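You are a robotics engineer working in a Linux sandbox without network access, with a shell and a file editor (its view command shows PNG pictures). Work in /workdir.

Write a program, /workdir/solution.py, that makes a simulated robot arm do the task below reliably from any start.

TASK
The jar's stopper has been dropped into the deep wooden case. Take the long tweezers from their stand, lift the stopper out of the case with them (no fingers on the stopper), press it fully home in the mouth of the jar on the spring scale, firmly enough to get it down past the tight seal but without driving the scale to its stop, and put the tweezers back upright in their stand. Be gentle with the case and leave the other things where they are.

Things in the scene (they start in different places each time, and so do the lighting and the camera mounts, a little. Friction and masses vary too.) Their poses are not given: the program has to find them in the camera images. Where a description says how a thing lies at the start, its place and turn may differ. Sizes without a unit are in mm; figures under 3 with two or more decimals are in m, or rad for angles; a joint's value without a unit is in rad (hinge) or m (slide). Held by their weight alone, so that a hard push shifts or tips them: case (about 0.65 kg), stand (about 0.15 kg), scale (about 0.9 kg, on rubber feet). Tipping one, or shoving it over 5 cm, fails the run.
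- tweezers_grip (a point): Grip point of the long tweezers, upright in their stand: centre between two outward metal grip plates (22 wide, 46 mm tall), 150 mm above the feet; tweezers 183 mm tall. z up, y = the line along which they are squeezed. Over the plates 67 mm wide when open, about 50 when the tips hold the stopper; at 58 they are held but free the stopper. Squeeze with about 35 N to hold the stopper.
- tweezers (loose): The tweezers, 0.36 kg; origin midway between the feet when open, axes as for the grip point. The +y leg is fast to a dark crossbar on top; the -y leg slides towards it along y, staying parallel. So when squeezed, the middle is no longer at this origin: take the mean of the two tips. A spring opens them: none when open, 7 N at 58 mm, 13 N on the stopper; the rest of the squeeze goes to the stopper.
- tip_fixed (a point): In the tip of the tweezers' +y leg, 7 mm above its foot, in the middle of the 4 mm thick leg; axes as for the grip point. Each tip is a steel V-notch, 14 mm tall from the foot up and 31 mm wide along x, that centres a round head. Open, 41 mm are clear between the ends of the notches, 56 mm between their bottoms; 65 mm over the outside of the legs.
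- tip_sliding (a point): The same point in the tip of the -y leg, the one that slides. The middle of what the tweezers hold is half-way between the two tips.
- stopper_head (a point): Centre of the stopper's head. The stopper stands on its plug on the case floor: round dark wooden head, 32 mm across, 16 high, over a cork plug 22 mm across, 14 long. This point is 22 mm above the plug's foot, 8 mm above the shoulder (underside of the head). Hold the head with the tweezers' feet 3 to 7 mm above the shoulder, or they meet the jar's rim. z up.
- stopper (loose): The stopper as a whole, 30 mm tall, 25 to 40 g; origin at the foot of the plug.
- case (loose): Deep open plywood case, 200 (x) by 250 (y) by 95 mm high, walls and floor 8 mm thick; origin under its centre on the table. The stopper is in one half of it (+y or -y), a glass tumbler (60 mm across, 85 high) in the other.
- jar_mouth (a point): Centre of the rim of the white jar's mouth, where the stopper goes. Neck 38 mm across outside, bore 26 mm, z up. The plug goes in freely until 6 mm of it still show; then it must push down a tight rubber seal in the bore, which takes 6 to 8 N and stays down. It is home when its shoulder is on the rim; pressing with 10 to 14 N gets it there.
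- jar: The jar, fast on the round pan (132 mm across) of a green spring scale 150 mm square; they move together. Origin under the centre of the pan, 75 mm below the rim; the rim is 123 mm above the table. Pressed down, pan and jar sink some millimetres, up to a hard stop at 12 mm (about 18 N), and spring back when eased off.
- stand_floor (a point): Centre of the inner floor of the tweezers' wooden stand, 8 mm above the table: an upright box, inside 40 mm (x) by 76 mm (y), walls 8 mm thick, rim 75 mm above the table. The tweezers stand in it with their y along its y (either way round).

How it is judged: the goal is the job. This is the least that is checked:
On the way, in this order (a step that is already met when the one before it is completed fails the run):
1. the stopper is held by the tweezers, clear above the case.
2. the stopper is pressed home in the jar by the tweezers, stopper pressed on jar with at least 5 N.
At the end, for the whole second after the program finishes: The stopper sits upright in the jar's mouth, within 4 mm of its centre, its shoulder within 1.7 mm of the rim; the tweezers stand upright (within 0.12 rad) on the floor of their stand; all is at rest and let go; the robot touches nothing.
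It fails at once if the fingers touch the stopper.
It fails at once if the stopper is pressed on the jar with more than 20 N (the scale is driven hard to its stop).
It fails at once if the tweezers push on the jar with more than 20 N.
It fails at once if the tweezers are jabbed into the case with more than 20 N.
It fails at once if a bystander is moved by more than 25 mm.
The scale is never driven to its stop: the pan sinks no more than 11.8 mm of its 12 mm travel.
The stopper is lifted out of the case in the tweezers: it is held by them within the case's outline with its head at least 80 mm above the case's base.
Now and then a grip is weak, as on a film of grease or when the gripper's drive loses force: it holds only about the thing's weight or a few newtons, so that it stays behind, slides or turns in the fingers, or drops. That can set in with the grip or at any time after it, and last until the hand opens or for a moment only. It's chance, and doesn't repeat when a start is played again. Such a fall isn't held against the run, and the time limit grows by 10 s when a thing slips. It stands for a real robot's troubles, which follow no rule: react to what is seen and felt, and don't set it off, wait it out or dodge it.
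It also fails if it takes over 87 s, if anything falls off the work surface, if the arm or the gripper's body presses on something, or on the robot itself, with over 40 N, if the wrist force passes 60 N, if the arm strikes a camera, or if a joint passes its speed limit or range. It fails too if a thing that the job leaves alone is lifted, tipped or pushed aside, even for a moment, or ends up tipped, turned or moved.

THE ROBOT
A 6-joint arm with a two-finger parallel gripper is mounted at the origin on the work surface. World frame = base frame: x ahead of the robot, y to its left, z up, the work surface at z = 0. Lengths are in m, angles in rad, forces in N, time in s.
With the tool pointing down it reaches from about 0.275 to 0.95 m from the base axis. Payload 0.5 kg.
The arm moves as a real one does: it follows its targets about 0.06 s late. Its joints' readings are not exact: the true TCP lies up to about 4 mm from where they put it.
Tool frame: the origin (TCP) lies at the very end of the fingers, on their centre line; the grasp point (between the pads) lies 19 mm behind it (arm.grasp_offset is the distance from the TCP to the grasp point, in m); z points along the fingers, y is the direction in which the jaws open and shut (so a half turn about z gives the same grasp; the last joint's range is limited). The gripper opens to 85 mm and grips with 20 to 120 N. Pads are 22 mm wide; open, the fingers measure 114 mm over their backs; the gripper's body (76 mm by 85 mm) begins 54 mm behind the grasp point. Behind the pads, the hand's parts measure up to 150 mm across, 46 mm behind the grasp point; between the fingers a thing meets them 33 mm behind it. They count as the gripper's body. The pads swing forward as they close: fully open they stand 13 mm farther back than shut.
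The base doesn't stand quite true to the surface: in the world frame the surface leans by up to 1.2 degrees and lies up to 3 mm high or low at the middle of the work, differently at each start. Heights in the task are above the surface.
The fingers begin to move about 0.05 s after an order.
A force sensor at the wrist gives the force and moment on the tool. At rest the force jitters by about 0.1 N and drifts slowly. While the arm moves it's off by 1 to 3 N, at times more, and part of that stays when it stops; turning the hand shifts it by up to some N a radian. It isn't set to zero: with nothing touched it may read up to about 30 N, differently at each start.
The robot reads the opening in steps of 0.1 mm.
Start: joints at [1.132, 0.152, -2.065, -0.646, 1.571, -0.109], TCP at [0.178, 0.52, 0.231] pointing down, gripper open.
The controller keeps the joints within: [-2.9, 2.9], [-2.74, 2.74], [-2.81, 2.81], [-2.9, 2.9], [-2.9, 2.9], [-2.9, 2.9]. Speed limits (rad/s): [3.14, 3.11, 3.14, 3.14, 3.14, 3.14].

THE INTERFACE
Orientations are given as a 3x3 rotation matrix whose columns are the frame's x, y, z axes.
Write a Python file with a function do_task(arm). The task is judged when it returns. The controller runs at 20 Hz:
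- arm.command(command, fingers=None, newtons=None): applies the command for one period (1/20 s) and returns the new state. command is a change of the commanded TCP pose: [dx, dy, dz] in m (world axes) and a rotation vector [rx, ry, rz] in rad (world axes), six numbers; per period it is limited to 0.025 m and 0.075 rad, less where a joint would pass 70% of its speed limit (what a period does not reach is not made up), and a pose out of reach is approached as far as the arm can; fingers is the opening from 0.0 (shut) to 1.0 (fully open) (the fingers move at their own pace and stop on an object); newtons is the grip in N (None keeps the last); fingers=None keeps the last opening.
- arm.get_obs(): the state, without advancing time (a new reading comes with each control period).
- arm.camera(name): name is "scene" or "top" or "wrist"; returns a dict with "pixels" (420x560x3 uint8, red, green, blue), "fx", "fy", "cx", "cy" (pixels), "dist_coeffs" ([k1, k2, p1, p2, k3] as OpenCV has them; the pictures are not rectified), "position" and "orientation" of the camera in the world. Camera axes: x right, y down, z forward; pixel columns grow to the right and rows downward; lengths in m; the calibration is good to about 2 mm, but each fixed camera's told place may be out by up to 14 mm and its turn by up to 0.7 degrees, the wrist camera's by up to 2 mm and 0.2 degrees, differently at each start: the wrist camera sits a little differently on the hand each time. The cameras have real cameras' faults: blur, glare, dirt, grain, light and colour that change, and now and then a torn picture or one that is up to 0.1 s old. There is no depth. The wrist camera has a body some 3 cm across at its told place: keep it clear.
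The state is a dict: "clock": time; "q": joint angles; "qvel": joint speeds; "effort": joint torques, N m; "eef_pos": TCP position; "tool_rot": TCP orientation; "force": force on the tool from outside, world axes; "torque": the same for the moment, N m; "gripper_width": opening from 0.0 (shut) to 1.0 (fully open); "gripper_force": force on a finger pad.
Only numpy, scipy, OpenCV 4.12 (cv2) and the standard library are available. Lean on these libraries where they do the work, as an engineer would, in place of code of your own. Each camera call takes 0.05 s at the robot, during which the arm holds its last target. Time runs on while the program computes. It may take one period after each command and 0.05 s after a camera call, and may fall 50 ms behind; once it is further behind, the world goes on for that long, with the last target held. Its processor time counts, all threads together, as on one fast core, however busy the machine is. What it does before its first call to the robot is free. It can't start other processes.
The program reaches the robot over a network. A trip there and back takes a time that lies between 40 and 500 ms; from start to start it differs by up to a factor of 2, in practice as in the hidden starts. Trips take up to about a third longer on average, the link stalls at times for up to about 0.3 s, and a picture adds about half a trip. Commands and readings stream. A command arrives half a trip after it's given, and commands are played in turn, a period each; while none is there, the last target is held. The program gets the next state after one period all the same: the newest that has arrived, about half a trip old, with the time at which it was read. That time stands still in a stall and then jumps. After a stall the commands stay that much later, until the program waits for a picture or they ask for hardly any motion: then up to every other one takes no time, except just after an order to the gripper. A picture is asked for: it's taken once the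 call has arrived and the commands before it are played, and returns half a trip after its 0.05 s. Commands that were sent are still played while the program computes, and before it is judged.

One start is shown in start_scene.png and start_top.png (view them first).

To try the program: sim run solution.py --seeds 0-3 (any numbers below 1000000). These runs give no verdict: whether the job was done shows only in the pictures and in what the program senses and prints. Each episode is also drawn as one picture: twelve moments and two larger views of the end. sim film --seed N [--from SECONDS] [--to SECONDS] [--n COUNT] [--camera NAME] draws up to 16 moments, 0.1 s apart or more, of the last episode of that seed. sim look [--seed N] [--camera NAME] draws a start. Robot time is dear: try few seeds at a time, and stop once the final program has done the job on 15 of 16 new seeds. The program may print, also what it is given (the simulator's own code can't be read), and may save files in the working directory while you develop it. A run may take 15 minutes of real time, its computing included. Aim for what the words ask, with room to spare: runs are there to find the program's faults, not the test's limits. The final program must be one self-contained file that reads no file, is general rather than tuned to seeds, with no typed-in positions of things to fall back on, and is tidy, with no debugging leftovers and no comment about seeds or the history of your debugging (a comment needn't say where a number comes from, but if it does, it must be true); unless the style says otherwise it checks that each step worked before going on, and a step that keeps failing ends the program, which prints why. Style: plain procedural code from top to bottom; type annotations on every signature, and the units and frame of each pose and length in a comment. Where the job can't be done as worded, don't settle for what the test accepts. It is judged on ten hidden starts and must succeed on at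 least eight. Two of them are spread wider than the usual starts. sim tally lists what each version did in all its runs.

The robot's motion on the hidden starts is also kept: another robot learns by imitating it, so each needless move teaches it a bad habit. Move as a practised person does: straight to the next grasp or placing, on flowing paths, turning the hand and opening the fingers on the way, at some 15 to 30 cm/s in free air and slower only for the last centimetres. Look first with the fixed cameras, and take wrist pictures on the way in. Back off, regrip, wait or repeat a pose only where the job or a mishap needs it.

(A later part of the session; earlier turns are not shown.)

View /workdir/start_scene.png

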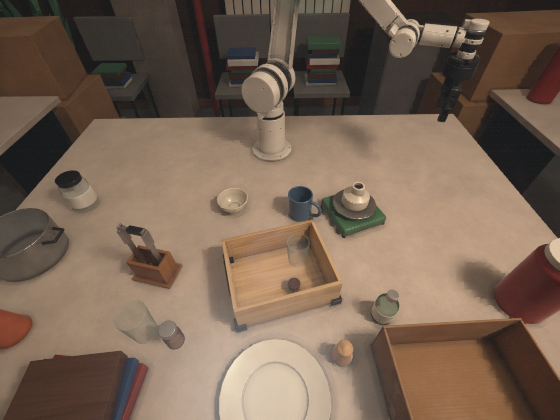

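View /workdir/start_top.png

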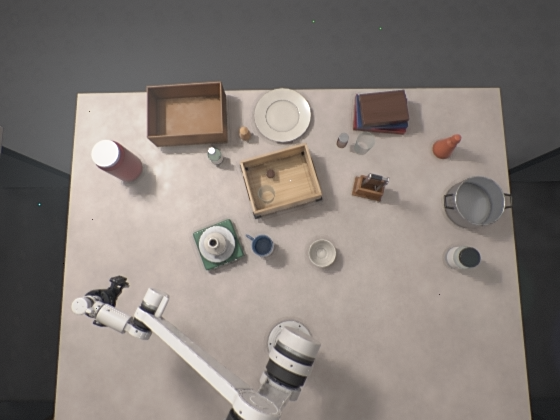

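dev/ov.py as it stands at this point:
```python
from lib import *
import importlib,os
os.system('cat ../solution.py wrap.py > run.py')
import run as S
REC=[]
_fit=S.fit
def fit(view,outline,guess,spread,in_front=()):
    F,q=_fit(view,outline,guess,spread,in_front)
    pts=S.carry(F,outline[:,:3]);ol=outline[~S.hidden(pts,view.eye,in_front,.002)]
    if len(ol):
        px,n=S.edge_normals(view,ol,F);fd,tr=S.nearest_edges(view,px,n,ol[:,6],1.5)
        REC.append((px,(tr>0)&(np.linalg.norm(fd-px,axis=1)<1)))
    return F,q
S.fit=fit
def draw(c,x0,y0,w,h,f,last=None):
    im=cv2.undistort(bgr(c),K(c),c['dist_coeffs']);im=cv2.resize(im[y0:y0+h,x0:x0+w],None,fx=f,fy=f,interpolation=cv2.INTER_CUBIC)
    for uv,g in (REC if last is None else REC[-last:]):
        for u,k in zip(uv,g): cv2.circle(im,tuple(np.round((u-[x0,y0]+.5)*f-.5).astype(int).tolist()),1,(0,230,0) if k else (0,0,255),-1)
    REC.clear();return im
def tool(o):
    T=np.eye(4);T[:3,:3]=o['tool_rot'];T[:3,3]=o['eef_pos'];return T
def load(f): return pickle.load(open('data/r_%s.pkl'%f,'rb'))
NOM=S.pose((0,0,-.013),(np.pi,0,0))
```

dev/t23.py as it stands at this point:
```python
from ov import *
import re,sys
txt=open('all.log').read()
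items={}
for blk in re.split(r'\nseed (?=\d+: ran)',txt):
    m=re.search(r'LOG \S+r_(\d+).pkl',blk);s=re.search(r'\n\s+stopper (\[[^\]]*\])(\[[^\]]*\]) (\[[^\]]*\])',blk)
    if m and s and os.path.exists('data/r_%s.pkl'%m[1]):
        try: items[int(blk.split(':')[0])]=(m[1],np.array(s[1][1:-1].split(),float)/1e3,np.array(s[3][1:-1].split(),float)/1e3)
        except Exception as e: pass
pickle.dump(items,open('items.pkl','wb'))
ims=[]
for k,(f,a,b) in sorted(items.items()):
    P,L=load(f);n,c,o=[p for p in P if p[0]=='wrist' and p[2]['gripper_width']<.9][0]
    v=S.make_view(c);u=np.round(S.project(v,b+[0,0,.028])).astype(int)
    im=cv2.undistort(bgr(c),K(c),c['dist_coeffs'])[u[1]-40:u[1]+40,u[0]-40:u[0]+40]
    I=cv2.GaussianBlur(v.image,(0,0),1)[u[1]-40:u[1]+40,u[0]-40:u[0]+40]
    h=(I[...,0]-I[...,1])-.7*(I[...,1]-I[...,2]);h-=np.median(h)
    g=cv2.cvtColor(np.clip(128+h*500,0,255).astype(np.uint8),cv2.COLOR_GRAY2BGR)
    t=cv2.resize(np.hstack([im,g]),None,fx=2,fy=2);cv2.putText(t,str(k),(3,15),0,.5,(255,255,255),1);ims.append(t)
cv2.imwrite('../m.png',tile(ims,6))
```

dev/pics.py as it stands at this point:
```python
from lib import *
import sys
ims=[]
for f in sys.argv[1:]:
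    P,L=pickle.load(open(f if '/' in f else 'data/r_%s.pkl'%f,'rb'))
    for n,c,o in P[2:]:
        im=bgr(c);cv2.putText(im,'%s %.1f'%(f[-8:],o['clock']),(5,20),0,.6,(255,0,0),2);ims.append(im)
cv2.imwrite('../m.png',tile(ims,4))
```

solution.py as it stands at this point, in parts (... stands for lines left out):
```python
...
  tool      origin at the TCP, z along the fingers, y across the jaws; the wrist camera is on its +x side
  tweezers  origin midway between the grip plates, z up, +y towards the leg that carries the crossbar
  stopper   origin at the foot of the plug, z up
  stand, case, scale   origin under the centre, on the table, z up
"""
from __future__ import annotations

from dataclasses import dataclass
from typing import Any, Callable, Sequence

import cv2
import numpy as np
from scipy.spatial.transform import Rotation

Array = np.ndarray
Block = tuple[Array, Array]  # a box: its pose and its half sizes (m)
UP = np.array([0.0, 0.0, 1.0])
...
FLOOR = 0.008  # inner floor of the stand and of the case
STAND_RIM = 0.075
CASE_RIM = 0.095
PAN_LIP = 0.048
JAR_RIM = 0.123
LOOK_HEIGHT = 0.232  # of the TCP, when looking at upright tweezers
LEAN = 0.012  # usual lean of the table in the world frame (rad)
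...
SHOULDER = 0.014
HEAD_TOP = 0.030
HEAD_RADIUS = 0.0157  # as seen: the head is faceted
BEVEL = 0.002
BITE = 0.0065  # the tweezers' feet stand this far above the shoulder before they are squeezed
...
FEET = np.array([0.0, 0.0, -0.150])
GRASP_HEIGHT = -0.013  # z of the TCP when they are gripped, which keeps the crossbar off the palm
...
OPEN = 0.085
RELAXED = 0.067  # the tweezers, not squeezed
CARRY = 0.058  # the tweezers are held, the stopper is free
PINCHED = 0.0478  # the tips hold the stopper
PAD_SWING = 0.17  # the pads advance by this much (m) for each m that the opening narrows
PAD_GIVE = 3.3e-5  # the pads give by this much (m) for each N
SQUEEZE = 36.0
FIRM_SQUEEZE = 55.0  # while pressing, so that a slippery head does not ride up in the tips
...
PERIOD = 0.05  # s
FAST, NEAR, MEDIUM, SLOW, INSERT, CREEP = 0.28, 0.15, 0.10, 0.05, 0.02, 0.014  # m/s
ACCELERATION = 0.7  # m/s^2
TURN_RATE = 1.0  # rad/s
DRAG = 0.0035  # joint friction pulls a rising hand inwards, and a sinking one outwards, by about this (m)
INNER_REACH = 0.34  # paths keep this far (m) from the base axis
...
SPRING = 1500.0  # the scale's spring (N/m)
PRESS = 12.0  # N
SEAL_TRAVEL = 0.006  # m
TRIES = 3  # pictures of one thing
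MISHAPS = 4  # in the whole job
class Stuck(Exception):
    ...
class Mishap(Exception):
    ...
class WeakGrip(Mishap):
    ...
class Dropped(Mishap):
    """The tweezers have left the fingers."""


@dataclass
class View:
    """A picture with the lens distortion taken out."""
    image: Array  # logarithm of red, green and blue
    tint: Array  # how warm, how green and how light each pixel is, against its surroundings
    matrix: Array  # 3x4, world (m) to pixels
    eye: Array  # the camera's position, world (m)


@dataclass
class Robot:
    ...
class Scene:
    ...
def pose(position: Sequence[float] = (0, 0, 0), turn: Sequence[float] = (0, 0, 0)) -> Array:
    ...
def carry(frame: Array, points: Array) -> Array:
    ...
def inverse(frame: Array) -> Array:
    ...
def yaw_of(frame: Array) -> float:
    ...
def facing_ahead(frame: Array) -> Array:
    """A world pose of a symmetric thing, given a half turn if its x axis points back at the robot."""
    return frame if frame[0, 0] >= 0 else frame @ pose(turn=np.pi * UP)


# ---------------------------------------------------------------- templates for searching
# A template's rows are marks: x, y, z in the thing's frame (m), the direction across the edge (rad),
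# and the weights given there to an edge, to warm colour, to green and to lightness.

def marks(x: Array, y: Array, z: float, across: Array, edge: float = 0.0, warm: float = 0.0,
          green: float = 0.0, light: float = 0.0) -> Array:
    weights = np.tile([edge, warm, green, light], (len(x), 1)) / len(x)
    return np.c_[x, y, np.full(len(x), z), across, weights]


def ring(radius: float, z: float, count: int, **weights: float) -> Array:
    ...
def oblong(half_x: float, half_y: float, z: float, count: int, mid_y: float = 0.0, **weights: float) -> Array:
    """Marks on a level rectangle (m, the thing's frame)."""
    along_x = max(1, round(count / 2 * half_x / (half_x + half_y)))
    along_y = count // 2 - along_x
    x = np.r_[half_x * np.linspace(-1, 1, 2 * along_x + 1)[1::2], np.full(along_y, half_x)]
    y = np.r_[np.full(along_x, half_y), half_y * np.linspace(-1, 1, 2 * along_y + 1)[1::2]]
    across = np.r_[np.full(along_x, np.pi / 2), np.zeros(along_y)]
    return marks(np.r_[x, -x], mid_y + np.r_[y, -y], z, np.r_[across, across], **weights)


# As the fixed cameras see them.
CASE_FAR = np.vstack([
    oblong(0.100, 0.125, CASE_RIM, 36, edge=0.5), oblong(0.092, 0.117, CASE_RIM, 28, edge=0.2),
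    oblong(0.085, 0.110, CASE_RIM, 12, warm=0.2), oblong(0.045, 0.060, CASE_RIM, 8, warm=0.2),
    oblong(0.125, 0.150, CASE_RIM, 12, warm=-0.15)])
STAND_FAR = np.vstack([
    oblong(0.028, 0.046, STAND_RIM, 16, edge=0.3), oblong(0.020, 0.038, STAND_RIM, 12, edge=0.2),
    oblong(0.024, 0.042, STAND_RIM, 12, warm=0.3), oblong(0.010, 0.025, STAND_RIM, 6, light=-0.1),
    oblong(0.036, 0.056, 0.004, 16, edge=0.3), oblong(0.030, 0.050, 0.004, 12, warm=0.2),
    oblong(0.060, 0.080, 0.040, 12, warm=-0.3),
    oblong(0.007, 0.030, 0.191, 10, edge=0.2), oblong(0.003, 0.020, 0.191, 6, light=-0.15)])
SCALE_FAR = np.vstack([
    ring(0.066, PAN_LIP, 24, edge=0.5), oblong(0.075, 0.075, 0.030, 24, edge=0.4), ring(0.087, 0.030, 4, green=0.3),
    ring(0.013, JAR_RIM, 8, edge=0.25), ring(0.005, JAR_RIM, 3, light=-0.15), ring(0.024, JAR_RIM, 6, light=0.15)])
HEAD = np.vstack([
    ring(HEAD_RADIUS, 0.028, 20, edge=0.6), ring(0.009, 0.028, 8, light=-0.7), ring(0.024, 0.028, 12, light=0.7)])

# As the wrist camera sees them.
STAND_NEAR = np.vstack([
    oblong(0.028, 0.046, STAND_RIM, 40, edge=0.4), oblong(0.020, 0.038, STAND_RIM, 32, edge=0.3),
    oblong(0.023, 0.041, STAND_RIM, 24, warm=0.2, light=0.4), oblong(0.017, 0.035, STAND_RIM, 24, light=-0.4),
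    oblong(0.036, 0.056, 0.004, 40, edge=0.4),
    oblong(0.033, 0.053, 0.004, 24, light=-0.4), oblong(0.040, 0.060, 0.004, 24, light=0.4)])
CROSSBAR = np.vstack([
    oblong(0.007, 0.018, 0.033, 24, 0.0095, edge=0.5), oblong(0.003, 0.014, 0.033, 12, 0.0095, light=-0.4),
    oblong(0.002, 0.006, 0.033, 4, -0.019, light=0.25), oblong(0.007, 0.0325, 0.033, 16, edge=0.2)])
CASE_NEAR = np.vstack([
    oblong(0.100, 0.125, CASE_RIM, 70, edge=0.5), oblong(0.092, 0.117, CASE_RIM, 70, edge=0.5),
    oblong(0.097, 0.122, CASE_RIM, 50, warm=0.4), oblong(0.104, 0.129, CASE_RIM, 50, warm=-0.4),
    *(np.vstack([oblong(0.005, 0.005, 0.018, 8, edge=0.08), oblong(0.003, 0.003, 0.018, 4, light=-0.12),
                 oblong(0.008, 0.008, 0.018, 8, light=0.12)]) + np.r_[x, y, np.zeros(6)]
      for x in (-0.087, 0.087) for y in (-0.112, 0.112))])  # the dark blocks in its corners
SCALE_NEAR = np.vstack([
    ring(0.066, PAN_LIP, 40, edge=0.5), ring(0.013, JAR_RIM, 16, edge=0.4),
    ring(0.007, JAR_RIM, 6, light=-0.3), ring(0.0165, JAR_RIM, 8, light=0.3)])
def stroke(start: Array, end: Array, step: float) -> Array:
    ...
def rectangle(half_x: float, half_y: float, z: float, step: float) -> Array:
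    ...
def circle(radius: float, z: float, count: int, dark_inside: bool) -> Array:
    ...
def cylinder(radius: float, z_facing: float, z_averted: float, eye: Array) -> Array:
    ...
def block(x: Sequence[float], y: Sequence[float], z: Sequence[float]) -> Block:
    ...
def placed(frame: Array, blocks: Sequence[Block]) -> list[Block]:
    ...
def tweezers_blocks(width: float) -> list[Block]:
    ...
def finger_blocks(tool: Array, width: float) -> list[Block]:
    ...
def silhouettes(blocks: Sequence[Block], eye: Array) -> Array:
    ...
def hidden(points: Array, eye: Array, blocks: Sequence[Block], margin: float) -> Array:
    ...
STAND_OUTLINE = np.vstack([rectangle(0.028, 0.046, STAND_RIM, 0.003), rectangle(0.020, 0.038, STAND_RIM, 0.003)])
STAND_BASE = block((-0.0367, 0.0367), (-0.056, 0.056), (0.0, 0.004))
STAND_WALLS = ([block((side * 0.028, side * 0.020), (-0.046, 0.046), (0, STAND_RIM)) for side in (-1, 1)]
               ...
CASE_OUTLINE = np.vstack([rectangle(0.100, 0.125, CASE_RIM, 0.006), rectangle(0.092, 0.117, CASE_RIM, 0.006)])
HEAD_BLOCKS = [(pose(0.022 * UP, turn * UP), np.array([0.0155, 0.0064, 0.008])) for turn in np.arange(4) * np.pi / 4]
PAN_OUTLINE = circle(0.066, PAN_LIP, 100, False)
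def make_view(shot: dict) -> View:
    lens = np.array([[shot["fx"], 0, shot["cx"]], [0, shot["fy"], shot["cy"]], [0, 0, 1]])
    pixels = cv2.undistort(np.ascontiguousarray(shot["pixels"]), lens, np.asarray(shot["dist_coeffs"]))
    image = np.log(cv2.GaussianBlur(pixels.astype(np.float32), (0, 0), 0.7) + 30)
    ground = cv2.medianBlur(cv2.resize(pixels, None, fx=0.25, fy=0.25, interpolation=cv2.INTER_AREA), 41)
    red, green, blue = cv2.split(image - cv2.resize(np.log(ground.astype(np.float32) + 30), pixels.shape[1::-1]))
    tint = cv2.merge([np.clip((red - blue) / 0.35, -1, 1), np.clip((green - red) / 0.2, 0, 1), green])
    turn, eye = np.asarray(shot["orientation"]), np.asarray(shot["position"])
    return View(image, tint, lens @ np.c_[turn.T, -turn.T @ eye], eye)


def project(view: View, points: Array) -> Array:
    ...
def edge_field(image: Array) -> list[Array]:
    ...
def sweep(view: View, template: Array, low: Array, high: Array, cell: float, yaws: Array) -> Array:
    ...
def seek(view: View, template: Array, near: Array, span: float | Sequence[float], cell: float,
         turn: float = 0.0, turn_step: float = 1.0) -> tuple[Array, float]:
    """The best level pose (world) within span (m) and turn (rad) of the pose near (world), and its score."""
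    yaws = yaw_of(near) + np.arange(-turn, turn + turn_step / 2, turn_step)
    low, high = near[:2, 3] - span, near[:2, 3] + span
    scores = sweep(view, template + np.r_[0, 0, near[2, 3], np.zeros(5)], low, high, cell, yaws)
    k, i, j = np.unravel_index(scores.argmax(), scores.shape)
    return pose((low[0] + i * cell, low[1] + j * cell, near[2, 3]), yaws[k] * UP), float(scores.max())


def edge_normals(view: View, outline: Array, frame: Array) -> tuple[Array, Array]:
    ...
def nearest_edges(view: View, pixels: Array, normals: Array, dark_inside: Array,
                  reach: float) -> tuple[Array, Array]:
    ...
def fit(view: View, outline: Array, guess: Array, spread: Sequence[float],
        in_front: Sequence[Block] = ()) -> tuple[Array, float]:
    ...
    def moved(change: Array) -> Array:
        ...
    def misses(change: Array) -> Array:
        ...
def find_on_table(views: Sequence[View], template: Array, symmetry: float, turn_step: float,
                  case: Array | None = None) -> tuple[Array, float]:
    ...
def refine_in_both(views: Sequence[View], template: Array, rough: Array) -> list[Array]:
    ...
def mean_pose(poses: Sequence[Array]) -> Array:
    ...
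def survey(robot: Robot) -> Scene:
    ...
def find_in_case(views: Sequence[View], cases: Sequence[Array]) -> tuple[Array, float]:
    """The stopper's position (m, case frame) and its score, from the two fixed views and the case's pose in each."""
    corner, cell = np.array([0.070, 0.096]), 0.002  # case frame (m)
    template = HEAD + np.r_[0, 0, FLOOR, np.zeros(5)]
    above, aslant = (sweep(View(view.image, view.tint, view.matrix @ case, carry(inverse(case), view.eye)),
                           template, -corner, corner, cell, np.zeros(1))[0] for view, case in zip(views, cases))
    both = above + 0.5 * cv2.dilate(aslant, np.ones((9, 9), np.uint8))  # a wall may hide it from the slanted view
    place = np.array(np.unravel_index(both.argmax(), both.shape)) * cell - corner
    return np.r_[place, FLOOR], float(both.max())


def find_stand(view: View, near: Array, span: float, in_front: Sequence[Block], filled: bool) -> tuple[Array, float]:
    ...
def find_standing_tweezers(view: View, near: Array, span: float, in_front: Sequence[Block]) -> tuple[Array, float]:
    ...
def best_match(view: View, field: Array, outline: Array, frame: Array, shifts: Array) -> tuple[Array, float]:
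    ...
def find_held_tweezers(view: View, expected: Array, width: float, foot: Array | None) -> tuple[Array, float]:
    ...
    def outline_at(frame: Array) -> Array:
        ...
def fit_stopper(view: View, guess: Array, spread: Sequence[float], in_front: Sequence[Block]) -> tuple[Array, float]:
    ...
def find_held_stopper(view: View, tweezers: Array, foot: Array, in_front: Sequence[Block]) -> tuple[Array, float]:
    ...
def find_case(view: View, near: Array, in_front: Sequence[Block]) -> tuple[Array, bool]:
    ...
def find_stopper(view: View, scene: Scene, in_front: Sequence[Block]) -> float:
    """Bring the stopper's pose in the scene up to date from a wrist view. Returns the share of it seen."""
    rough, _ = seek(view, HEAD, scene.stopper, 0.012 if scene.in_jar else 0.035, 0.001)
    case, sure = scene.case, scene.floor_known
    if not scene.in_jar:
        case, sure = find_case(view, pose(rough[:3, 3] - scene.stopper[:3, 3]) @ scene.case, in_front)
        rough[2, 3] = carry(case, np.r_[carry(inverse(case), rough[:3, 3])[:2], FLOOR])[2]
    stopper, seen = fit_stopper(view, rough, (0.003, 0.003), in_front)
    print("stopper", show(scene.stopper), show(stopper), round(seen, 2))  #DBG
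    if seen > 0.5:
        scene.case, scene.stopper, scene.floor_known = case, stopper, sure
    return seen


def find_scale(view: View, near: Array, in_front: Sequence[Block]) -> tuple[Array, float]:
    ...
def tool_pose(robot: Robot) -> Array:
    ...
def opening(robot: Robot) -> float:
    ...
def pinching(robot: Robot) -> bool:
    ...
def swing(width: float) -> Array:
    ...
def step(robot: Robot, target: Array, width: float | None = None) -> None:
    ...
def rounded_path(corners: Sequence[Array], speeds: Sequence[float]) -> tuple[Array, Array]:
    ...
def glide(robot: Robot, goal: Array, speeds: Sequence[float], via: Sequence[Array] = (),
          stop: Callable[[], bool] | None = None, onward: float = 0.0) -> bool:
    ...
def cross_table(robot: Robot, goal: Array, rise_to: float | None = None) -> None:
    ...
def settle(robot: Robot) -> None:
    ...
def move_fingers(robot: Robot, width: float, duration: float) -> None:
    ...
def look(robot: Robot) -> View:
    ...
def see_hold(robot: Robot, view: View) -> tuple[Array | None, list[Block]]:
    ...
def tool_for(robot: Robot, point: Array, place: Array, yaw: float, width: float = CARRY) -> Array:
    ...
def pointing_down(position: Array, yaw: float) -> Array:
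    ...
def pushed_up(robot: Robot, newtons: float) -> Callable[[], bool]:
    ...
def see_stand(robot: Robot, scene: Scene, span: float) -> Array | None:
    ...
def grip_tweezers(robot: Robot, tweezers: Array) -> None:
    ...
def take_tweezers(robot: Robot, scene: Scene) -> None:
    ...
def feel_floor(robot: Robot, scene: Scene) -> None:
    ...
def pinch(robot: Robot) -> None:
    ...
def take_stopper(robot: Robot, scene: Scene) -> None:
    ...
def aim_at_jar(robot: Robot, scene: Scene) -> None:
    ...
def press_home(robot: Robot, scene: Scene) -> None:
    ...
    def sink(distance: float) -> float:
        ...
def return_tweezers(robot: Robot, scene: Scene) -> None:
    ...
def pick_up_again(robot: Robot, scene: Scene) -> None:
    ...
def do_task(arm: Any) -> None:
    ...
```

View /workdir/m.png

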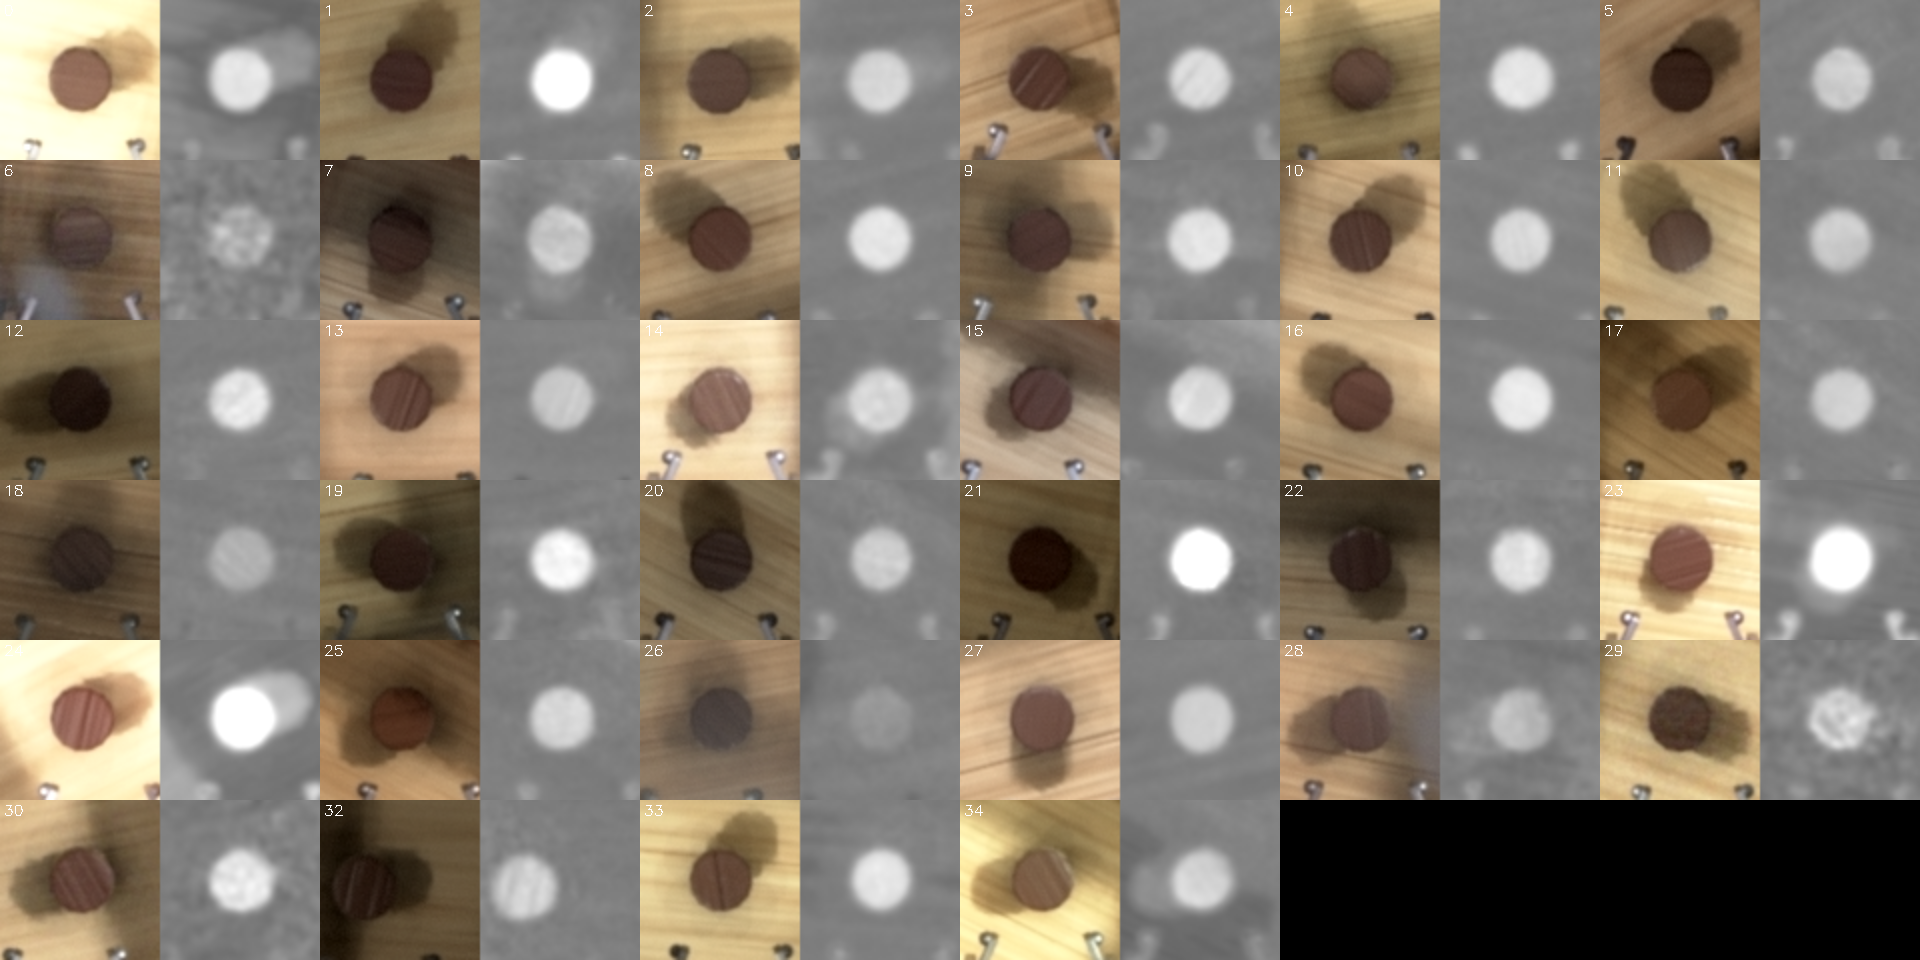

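```bash
cd /workdir/dev; cat > t24.py <<'E'
from ov import *
import re
txt=open('all.log').read()
ims=[]
for blk in re.split(r'\nseed (?=\d+: ran)',txt):
    m=re.search(r'LOG \S+r_(\d+).pkl',blk)
    if not m or 'press [' not in blk or not os.path.exists('data/r_%s.pkl'%m[1]): continue
    P,L=load(m[1]);O=[o for c,f,o in L]
    t0=[p for p in P if p[0]=='wrist' and p[2]['gripper_width']<.6]
    if not t0: continue
    t0=t0[0][2]['clock'];seg=[]
    for o in O:
        if o['clock']>t0+1:
            if o['gripper_width']>.6: break
            seg.append(o)
    z=np.array([o['eef_pos'][2] for o in seg]);f=np.array([o['force'][2] for o in seg]);f-=np.median(f[:6]);e=z.argmin()
    if f.max()<4: continue
    i=np.argmax(f>3.5);lev=(z+f/1500);lev-=lev[i]
    im=np.full((200,300,3),255,np.uint8)
    for n in (5,10): cv2.line(im,(0,200-n*14),(300,200-n*14),(200,200,200))
    for n in (0,6,8.5): cv2.line(im,(int(40+n*20),0),(int(40+n*20),200),(200,200,200))
    cv2.polylines(im,[np.c_[40-lev*2e4,200-f*14][max(i-3,0):e+1].astype(np.int32)],False,(0,0,200),1)
    cv2.putText(im,'%s %dN'%(blk.split(':')[0][:4],seg[3]['gripper_force']),(3,15),0,.5,(0,0,0),1);ims.append(im)
cv2.imwrite('../m.png',tile(ims[-42:],7))
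E
python3 t24.py
```

View /workdir/m.png

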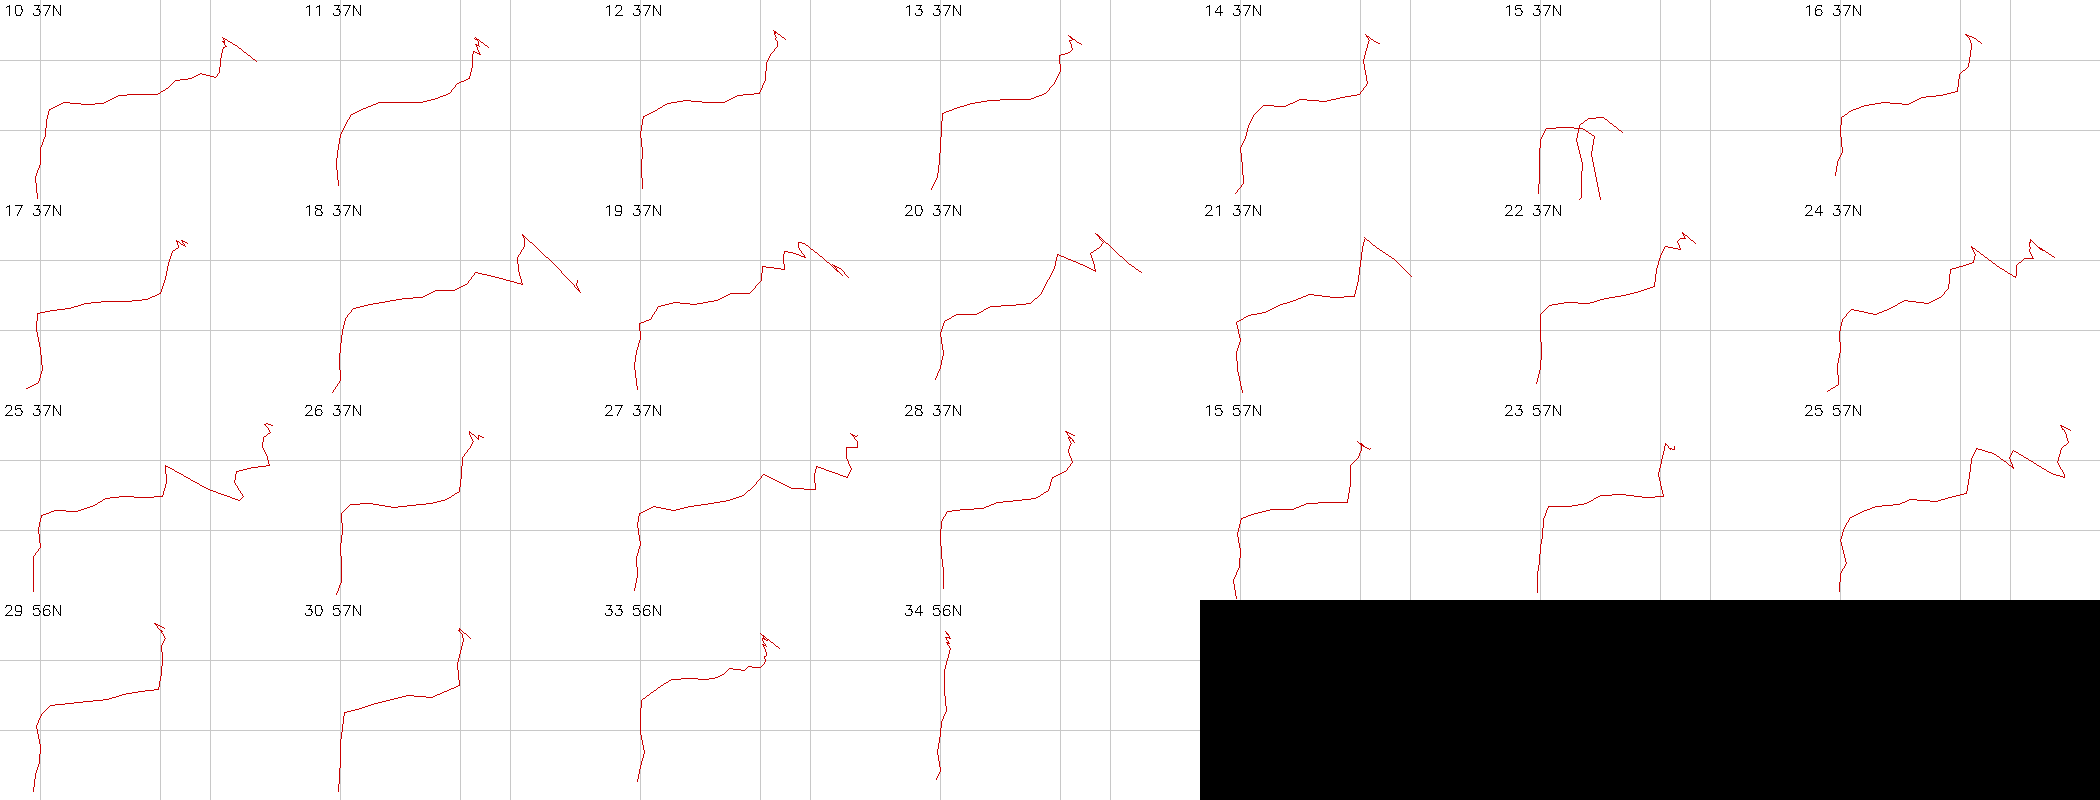

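```bash
cd /workdir; cp solution.py dev/v_before_hue.py; python3 - <<'E'
s=open('solution.py').read()
def rep(a,b,n=1):
    global s
    assert s.count(a)==n,(a,s.count(a))
    s=s.replace(a,b)
rep("tint: Array  # how warm, how green and how light each pixel is, against its surroundings","tint: Array  # how warm, how green, how light and how rosy each pixel is, against its surroundings")
rep("# and the weights given there to an edge, to warm colour, to green and to lightness.","# and the weights given there to an edge and to each of the four tints.")
rep("""          green: float = 0.0, light: float = 0.0) -> Array:
    weights = np.tile([edge, warm, green, light], (len(x), 1)) / len(x)
    return np.c_[x, y, np.full(len(x), z), across, weights]
""","""          green: float = 0.0, light: float = 0.0, rosy: float = 0.0) -> Array:
    \"\"\"Marks at these places (m, the thing's frame), which share the weights among them.\"\"\"
    weights = np.tile([edge, warm, green, light, rosy], (len(x), 1)) / len(x)
    return np.c_[x, y, np.full(len(x), z), across, weights]


def shifted(template: Array, shift: Sequence[float]) -> Array:
    \"\"\"A template moved by shift (m, the thing's frame).\"\"\"
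    return np.c_[template[:, :3] + shift, template[:, 3:]]
""")
rep("""    ring(HEAD_RADIUS, 0.028, 20, edge=0.6), ring(0.009, 0.028, 8, light=-0.7), ring(0.024, 0.028, 12, light=0.7)])""",
"""    ring(HEAD_RADIUS, 0.028, 20, edge=0.6), ring(0.009, 0.028, 8, light=-0.4), ring(0.024, 0.028, 12, light=0.4),
    ring(0.012, 0.028, 12, rosy=0.8), ring(0.020, 0.028, 16, rosy=-0.8)])""")
rep("""CASE_NEAR = np.vstack([""","""CORNER_BLOCK = np.vstack([
    oblong(0.005, 0.005, 0.018, 8, edge=0.08), oblong(0.003, 0.003, 0.018, 4, light=-0.12),
    oblong(0.008, 0.008, 0.018, 8, light=0.12)])
CASE_NEAR = np.vstack([""")
rep("""    *(np.vstack([oblong(0.005, 0.005, 0.018, 8, edge=0.08), oblong(0.003, 0.003, 0.018, 4, light=-0.12),
                 oblong(0.008, 0.008, 0.018, 8, light=0.12)]) + np.r_[x, y, np.zeros(6)]
      for x in (-0.087, 0.087) for y in (-0.112, 0.112))])  # the dark blocks in its corners
""","""    *(shifted(CORNER_BLOCK, (x, y, 0)) for x in (-0.087, 0.087) for y in (-0.112, 0.112))])
""")
rep("""    tint = cv2.merge([np.clip((red - blue) / 0.35, -1, 1), np.clip((green - red) / 0.2, 0, 1), green])
""","""    rosy = cv2.GaussianBlur((red - green) - 0.7 * (green - blue), (0, 0), 1.0)  # plywood gives none, even in shadow
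    tint = cv2.merge([np.clip((red - blue) / 0.35, -1, 1), np.clip((green - red) / 0.2, 0, 1), green,
                      np.clip(rosy / 0.2, -1, 1)])
""")
rep("template + np.r_[0, 0, near[2, 3], np.zeros(5)]","shifted(template, near[2, 3] * UP)")
rep("HEAD + np.r_[0, 0, FLOOR, np.zeros(5)]","shifted(HEAD, FLOOR * UP)")
rep("""    stopper, seen = fit_stopper(view, rough, (0.003, 0.003), in_front)
""","""    darkened = replace(view, image=view.image - 0.5 * view.tint[..., 3:])  # sets the head off from its own shadow
    stopper, seen = fit_stopper(darkened, rough, (0.003, 0.003), in_front)
""")
rep("import dataclass","import dataclass, replace")
open('solution.py','w').write(s)
E
cd dev; cat > t25.py <<'E'
from ov import *
items=pickle.load(open('items.pkl','rb'));ims=[]
for k,(f,a,b) in sorted(items.items()):
    P,L=load(f);n,c,o=[p for p in P if p[0]=='wrist' and p[2]['gripper_width']<.9][0]
    v=S.make_view(c);rough,sc=S.seek(v,S.HEAD,S.pose((a[0],a[1],b[2])),.035,.001)
    sp,q=S.fit_stopper(S.replace(v,image=v.image-.5*v.tint[...,3:]),rough,(.003,.003),[])
    u=np.round(S.project(v,b+[0,0,.028])).astype(int)
    ims.append(draw(c,u[0]-35,u[1]-30,70,60,4))
    vs=[S.make_view(p[1]) for p in P[:2]]
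    case,cs=S.find_on_table(vs,S.CASE_FAR,np.pi,np.pi/30);cases=S.refine_in_both(vs,S.CASE_FAR,case);ic,ss=S.find_in_case(vs,cases)
    print(k,np.round((rough[:2,3]-b[:2])*1e3,1),round(sc,2),np.round((sp[:2,3]-b[:2])*1e3,1),round(q,2),'survey',round(ss,2),np.round((S.carry(S.mean_pose(cases),ic)-b)[:2]*1e3))
cv2.imwrite('../m.png',tile(ims,7))
E
python3 t25.py
```

View /workdir/m.png

```text
0 [0.6 0.2] 1.61 [-0.3  0.1] 1.0 survey 1.47 [-3.  1.]
1 [-0.2  0.3] 1.56 [-0.8  0.1] 1.0 survey 1.57 [ 2. 11.]
2 [0.5 0.2] 1.33 [-0.3  0.4] 0.94 survey 1.49 [5. 7.]
3 [0.5 0.1] 1.39 [-0.1  0.3] 0.98 survey 1.44 [ 5. -2.]
4 [0.5 0. ] 1.31 [-0.1  0.3] 1.0 survey 1.22 [-14.   5.]
5 [0.1 0.3] 1.45 [-0.3 -0. ] 0.98 survey 1.57 [-2. -1.]
6 [ 1.5 -0.5] 0.61 [ 0.3 -0.2] 0.77 survey 0.79 [3. 2.]
7 [ 0.1 -0.1] 1.0 [-0.1  0. ] 0.75 survey 1.07 [-6.  4.]
8 [ 0.9 -0.1] 1.49 [-0.1 -0. ] 1.0 survey 1.43 [ 7. -5.]
9 [0.6 0.2] 1.25 [-0.1 -0.2] 0.81 survey 1.51 [4. 9.]
10 [ 0.2 -0.3] 1.48 [-0.  0.] 1.0 survey 1.53 [-3.  5.]
11 [ 0.4 -0.3] 1.25 [-0.1 -0. ] 0.96 survey 1.27 [-7. -0.]
12 [-0.3  0.5] 1.51 [-0.1 -0. ] 0.94 survey 1.5 [2. 6.]
13 [ 0.6 -0.5] 1.3 [0.  0.1] 0.98 survey 1.19 [ 1. 11.]
14 [0.5 0. ] 1.25 [ 0.  -0.1] 0.88 survey 1.14 [ 3. 13.]
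15 [0.9 0.1] 1.29 [0. 0.] 0.9 survey 1.09 [3. 5.]
16 [0.2 0. ] 1.5 [-0.  -0.1] 0.96 survey 1.47 [4. 3.]
17 [0.8 0. ] 1.0 [-0.1 -0.1] 0.9 survey 1.11 [-9.  7.]
18 [ 0.2 -0.1] 0.86 [-0.  -0.1] 0.92 survey 1.28 [4. 9.]
19 [-0.2 -0.5] 1.4 [-0.2 -0. ] 0.69 survey 1.27 [ 4. 12.]
20 [0.9 0.5] 1.28 [-0.1 -0.1] 0.94 survey 1.48 [-2. -5.]
21 [ 1.  -0.7] 1.7 [0.1 0. ] 0.98 survey 1.46 [10.  6.]
22 [0.5 0.4] 1.29 [-0.1 -0.1] 0.73 survey 1.23 [-6.  3.]
23 [0.4 0.6] 1.42 [-0.1 -0. ] 0.85 survey 1.74 [ 1. -0.]
24 [ 0.5 -0.5] 1.49 [-0.1  0.4] 0.58 survey 1.63 [-3. 11.]
25 [ 0.4 -0.6] 1.15 [0.  0.1] 0.85 survey 0.94 [-6. -5.]
26 [0.5 0. ] 0.73 [ 0.1 -0.1] 0.96 survey 0.97 [-3.  9.]
27 [-0.3 -0.1] 1.22 [-0.  0.] 0.92 survey 1.33 [5. 4.]
28 [-0.3  0.9] 0.94 [ 0. -0.] 0.9 survey 1.18 [-4. 17.]
29 [0.4 0.2] 1.43 [0.1 0.2] 0.96 survey 1.38 [ 4. -5.]
30 [0.3 0.1] 1.27 [-0.1  0. ] 0.73 survey 1.03 [-1.  1.]
32 [-5.8 16.9] 0.93 [-5.9 16.3] 0.62 survey 0.76 [-13.  28.]
33 [ 0.4 -0.2] 1.48 [-0.1 -0. ] 1.0 survey 1.59 [-7. -0.]
34 [0.3 0.4] 1.17 [-0.2 -0. ] 0.92 survey 1.24 [ 1. -1.]
```

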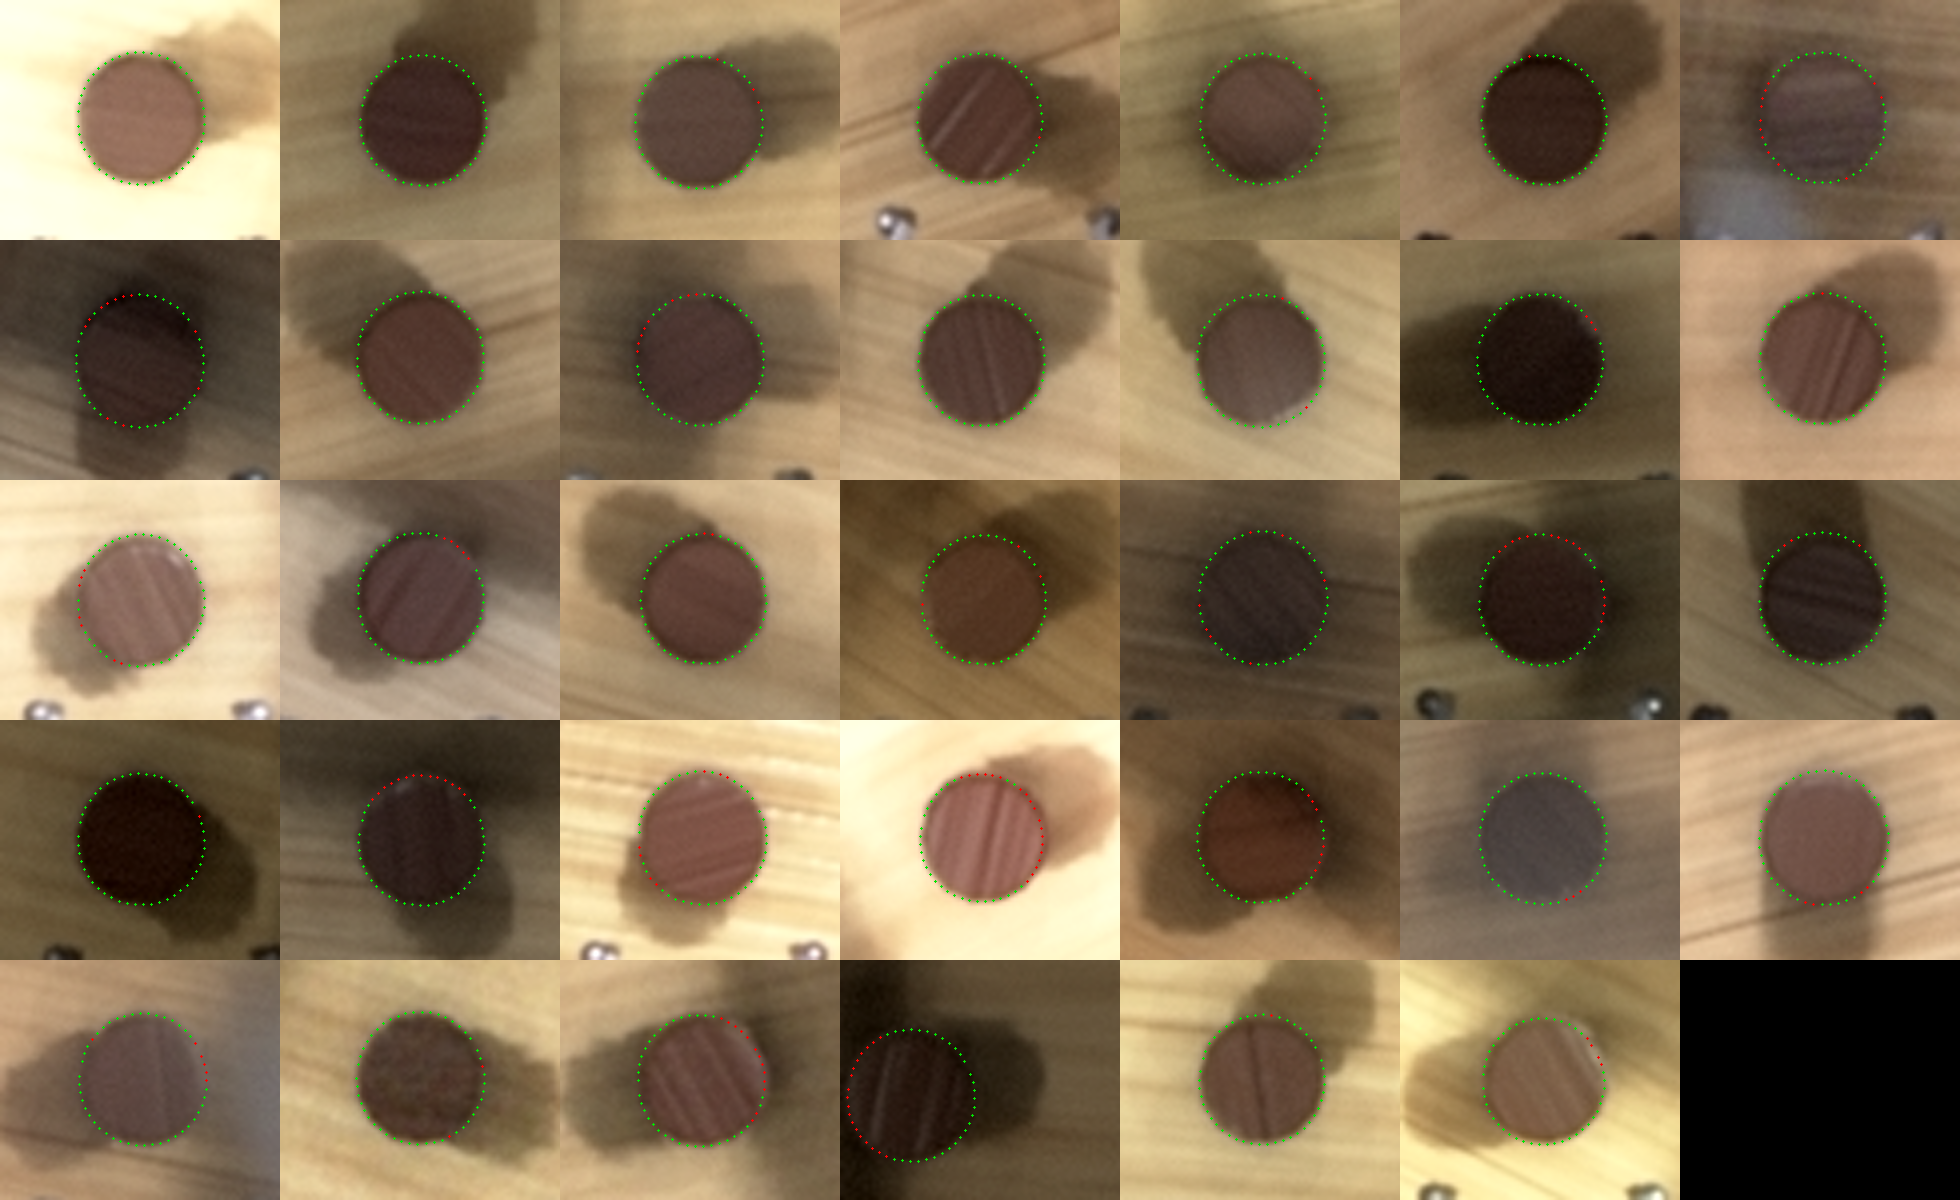

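```bash
cd /workdir/dev; cat > t26.py <<'E'
from ov import *
import re,time,io,contextlib
txt=open('all.log').read();seen_=set();ims=[]
def new(view,near,span,in_front):
    field=cv2.merge(S.edge_field(view.image));c=[]
    cells=round(span/.0008);shifts=np.mgrid[-cells:cells+1,-cells:cells+1,0:1].reshape(3,-1).T*.0008
    for way in (0,np.pi):
        t=near@S.pose(turn=way*S.UP)
        ol=S.silhouettes(S.tweezers_blocks(S.RELAXED),S.carry(S.inverse(t),view.eye))
        sh,sc=S.best_match(view,field,ol[ol[:,2]>-.03],t,shifts)
        rough=t@S.pose(sh);sc2=S.seek(view,S.CROSSBAR,rough,.0014,.0007)[1]
        ol=S.silhouettes(S.tweezers_blocks(S.RELAXED),S.carry(S.inverse(rough),view.eye))
        tw,q=S.fit(view,ol,rough,(.002,.002,.001,S.LEAN,S.LEAN,.04),in_front)
        c.append((sc+sc2+q,tw,q,sc,sc2))
    return sorted(c,key=lambda x:-x[0])
for blk in re.split(r'\nseed (?=\d+: ran)',txt)[::-1]:
    m=re.search(r'LOG \S+r_(\d+).pkl',blk);s=re.findall(r'\n\s+stand (\[[^\]]*\])(\[[^\]]*\]) (\[[^\]]*\])',blk);k=blk.split(':')[0]
    if not(m and s) or k in seen_ or not os.path.exists('data/r_%s.pkl'%m[1]): continue
    seen_.add(k);P,L=load(m[1]);W=[p for p in P if p[0]=='wrist']
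    near=S.pose(np.array(s[0][0][1:-1].split(),float)/1e3,np.array(s[0][1][1:-1].split(),float));out=k
    for n,c,o in (W[0],W[-1]):
        if o['gripper_width']<.9: continue
        v=S.make_view(c);fing=S.finger_blocks(tool(o),S.OPEN);st,q=S.find_stand(v,near,.035,fing,True)
        args=(v,st@S.pose(S.FLOOR*S.UP-S.FEET),.008,fing+S.placed(st,S.STAND_WALLS))
        with contextlib.redirect_stdout(io.StringIO()): tw,q=S.find_standing_tweezers(*args)
        a,b=new(*args)
        out+=' | old %s %.2f new %s %.2f e%.2f marg %.2f %s'%(np.round((S.inverse(st)@tw)[:2,3]*1e3,1),q,np.round((S.inverse(st)@a[1])[:2,3]*1e3,1),a[2],a[3],a[0]-b[0],'' if a[1][0,0]*tw[0,0]>0 else 'FLIP')
    print(out)
E
python3 t26.py
```

```text
34 | old [1.1 0.3] 0.73 new [1.1 0.3] 0.73 e0.65 marg 0.77  | old [ 0.9 -0.9] 0.68 new [ 0.9 -0.9] 0.68 e0.65 marg 0.64 
33 | old [1. 0.] 0.71 new [1. 0.] 0.72 e0.50 marg 0.62  | old [0.7 1.4] 0.70 new [0.7 1.4] 0.72 e0.49 marg 0.72 
32 | old [5.5 0.4] 0.54 new [0.9 0.4] 0.75 e0.66 marg 0.75  | old [10.1  6.4] 0.29 new [ 5.7 -7.2] 0.29 e0.13 marg 0.05 
31 | old [0.8 0.7] 0.70 new [0.8 0.7] 0.66 e0.57 marg 0.82  | old [ 4.5 -6.9] 0.21 new [8.3 5.2] 0.28 e0.09 marg 0.04 FLIP
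30 | old [0.5 0.1] 0.74 new [0.5 0.1] 0.76 e0.66 marg 0.89  | old [0.1 1.7] 0.73 new [0.  1.8] 0.70 e0.61 marg 0.84 
29 | old [1.1 2.7] 0.66 new [1.8 2.3] 0.69 e0.64 marg 0.83  | old [1.  5.7] 0.62 new [0.8 5. ] 0.68 e0.52 marg 0.66 
25 | old [1.3 0.8] 0.65 new [1.3 0.8] 0.65 e0.53 marg 0.63  | old [0.5 1.1] 0.63 new [0.5 1.1] 0.63 e0.52 marg 0.69 
23 | old [0.8 1.2] 0.69 new [0.7 1.2] 0.69 e0.53 marg 0.75  | old [-0.3  3.2] 0.62 new [-0.4  3.2] 0.65 e0.53 marg 0.75 
15 | old [ 0.7 -1.8] 0.73 new [ 0.7 -1.8] 0.73 e0.60 marg 0.82  | old [1.4 0.2] 0.45 new [ 1.7 -2.6] 0.63 e0.52 marg 0.46 
28 | old [0.5 0.5] 0.73 new [0.7 0.6] 0.73 e0.66 marg 0.73  | old [0.9 2. ] 0.72 new [0.9 1.9] 0.69 e0.59 marg 0.56 
27 | old [1.  0.3] 0.76 new [0.9 0.3] 0.76 e0.55 marg 0.73  | old [ 0.2 -4.9] 0.69 new [ 0.2 -4.9] 0.66 e0.54 marg 0.62 
26 | old [1.3 0.4] 0.74 new [1.4 0.5] 0.78 e0.50 marg 0.82  | old [2.1 3.8] 0.68 new [2.1 3.8] 0.64 e0.45 marg 0.62 
24 | old [ 0.7 -0.4] 0.76 new [ 0.7 -0.4] 0.74 e0.55 marg 0.75  | old [ 0.9 -3.5] 0.69 new [ 0.9 -3.6] 0.69 e0.51 marg 0.67 
22 | old [ 0.8 -0.1] 0.68 new [ 0.8 -0.1] 0.70 e0.50 marg 0.61  | old [0.6 1.3] 0.62 new [0.5 1.2] 0.63 e0.52 marg 0.54 
21 | old [0.7 0.7] 0.64 new [0.9 0.5] 0.72 e0.52 marg 0.71  | old [2.7 4.9] 0.64 new [2.6 4. ] 0.62 e0.51 marg 0.78 
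20 | old [1.4 0.8] 0.73 new [1.3 1. ] 0.72 e0.49 marg 1.02  | old [3.1 6.5] 0.66 new [3.1 6.6] 0.66 e0.51 marg 1.04 
19 | old [0.9 0.5] 0.74 new [1.  0.5] 0.75 e0.60 marg 0.80  | old [ 1.4 -2.7] 0.71 new [ 1.5 -2.6] 0.70 e0.59 marg 0.74 
18 | old [0.9 0.4] 0.67 new [0.9 0.6] 0.73 e0.60 marg 0.77  | old [ 1.3 -1.1] 0.69 new [ 1.7 -1.2] 0.69 e0.52 marg 0.70 
17 | old [0.9 0.2] 0.70 new [1.2 0.3] 0.73 e0.58 marg 0.78  | old [ 1.1 -4.3] 0.70 new [ 1.2 -4.3] 0.68 e0.55 marg 0.70 
16 | old [1.3 0.6] 0.77 new [1.3 0.5] 0.77 e0.53 marg 1.04  | old [1.6 3.5] 0.65 new [1.6 3.6] 0.67 e0.48 marg 0.84 
14 | old [0.8 0.8] 0.69 new [0.8 0.7] 0.73 e0.63 marg 0.97  | old [1.4 4. ] 0.74 new [1.4 4.1] 0.73 e0.58 marg 0.89 
13 | old [1.6 0.3] 0.66 new [1.4 0.2] 0.66 e0.47 marg 0.69  | old [2.5 2.1] 0.66 new [2.6 2.2] 0.68 e0.45 marg 0.56 
12 | old [0.9 0.6] 0.76 new [0.9 0.6] 0.78 e0.67 marg 0.82  | old [-0.5  2.8] 0.73 new [-0.6  2.8] 0.75 e0.63 marg 0.82 
11 | old [1.2 0.4] 0.76 new [1.1 0.5] 0.74 e0.53 marg 0.89  | old [1.2 3.4] 0.74 new [1.2 3.4] 0.77 e0.50 marg 0.92 
10 | old [ 1.1 -0.4] 0.78 new [ 1.1 -0.5] 0.75 e0.54 marg 0.77  | old [ 1.2 -5. ] 0.66 new [ 1.2 -5.1] 0.68 e0.41 marg 0.58 
9 | old [ 1.3 -0.3] 0.72 new [ 1.4 -0.3] 0.71 e0.58 marg 0.78  | old [3.6 1.8] 0.64 new [3.7 1.8] 0.62 e0.54 marg 0.64 
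8 | old [1.2 0.8] 0.77 new [1.3 0.7] 0.78 e0.61 marg 1.10  | old [2.8 2.8] 0.65 new [2.9 2.8] 0.69 e0.53 marg 1.00 
7 | old [0.7 0.2] 0.72 new [0.8 0.2] 0.72 e0.57 marg 0.79  | old [ 1.7 -3.7] 0.62 new [ 1.7 -3.7] 0.62 e0.52 marg 0.62 
6 | old [1.9 0.9] 0.68 new [1.9 0.9] 0.70 e0.50 marg 0.79  | old [3.  0.6] 0.60 new [3.1 0.7] 0.60 e0.45 marg 0.59 
5 | old [ 0.5 -0.7] 0.69 new [ 0.7 -0.7] 0.69 e0.51 marg 0.60  | old [ 2.9 -1.4] 0.65 new [ 2.9 -1.4] 0.67 e0.51 marg 0.47 
4 | old [1.8 0.2] 0.61 new [1.8 0.2] 0.66 e0.46 marg 0.61  | old [4.3 2.8] 0.72 new [4.3 2.8] 0.69 e0.41 marg 0.58 
3 | old [ 0.3 -0.9] 0.78 new [ 0.4 -0.9] 0.79 e0.66 marg 0.54  | old [ 2.7 -4.4] 0.69 new [ 2.8 -4.4] 0.69 e0.56 marg 0.65 
2 | old [ 1.3 -0.2] 0.76 new [ 1.3 -0.2] 0.75 e0.59 marg 0.74  | old [ 2.2 -2.6] 0.64 new [ 2.2 -2.6] 0.63 e0.53 marg 0.25 
1 | old [1.8 0.2] 0.76 new [1.8 0.2] 0.77 e0.59 marg 0.80  | old [3.1 0.3] 0.65 new [3.1 0.3] 0.66 e0.48 marg 0.62 
0 | old [ 0.8 -1.1] 0.78 new [ 0.8 -1. ] 0.76 e0.51 marg 0.86  | old [ 2.2 -2.3] 0.64 new [ 2.2 -2.4] 0.70 e0.57 marg 0.65 
seed 1 | old [1.8 0.3] 0.75 new [1.8 0.3] 0.74 e0.59 marg 0.79
```

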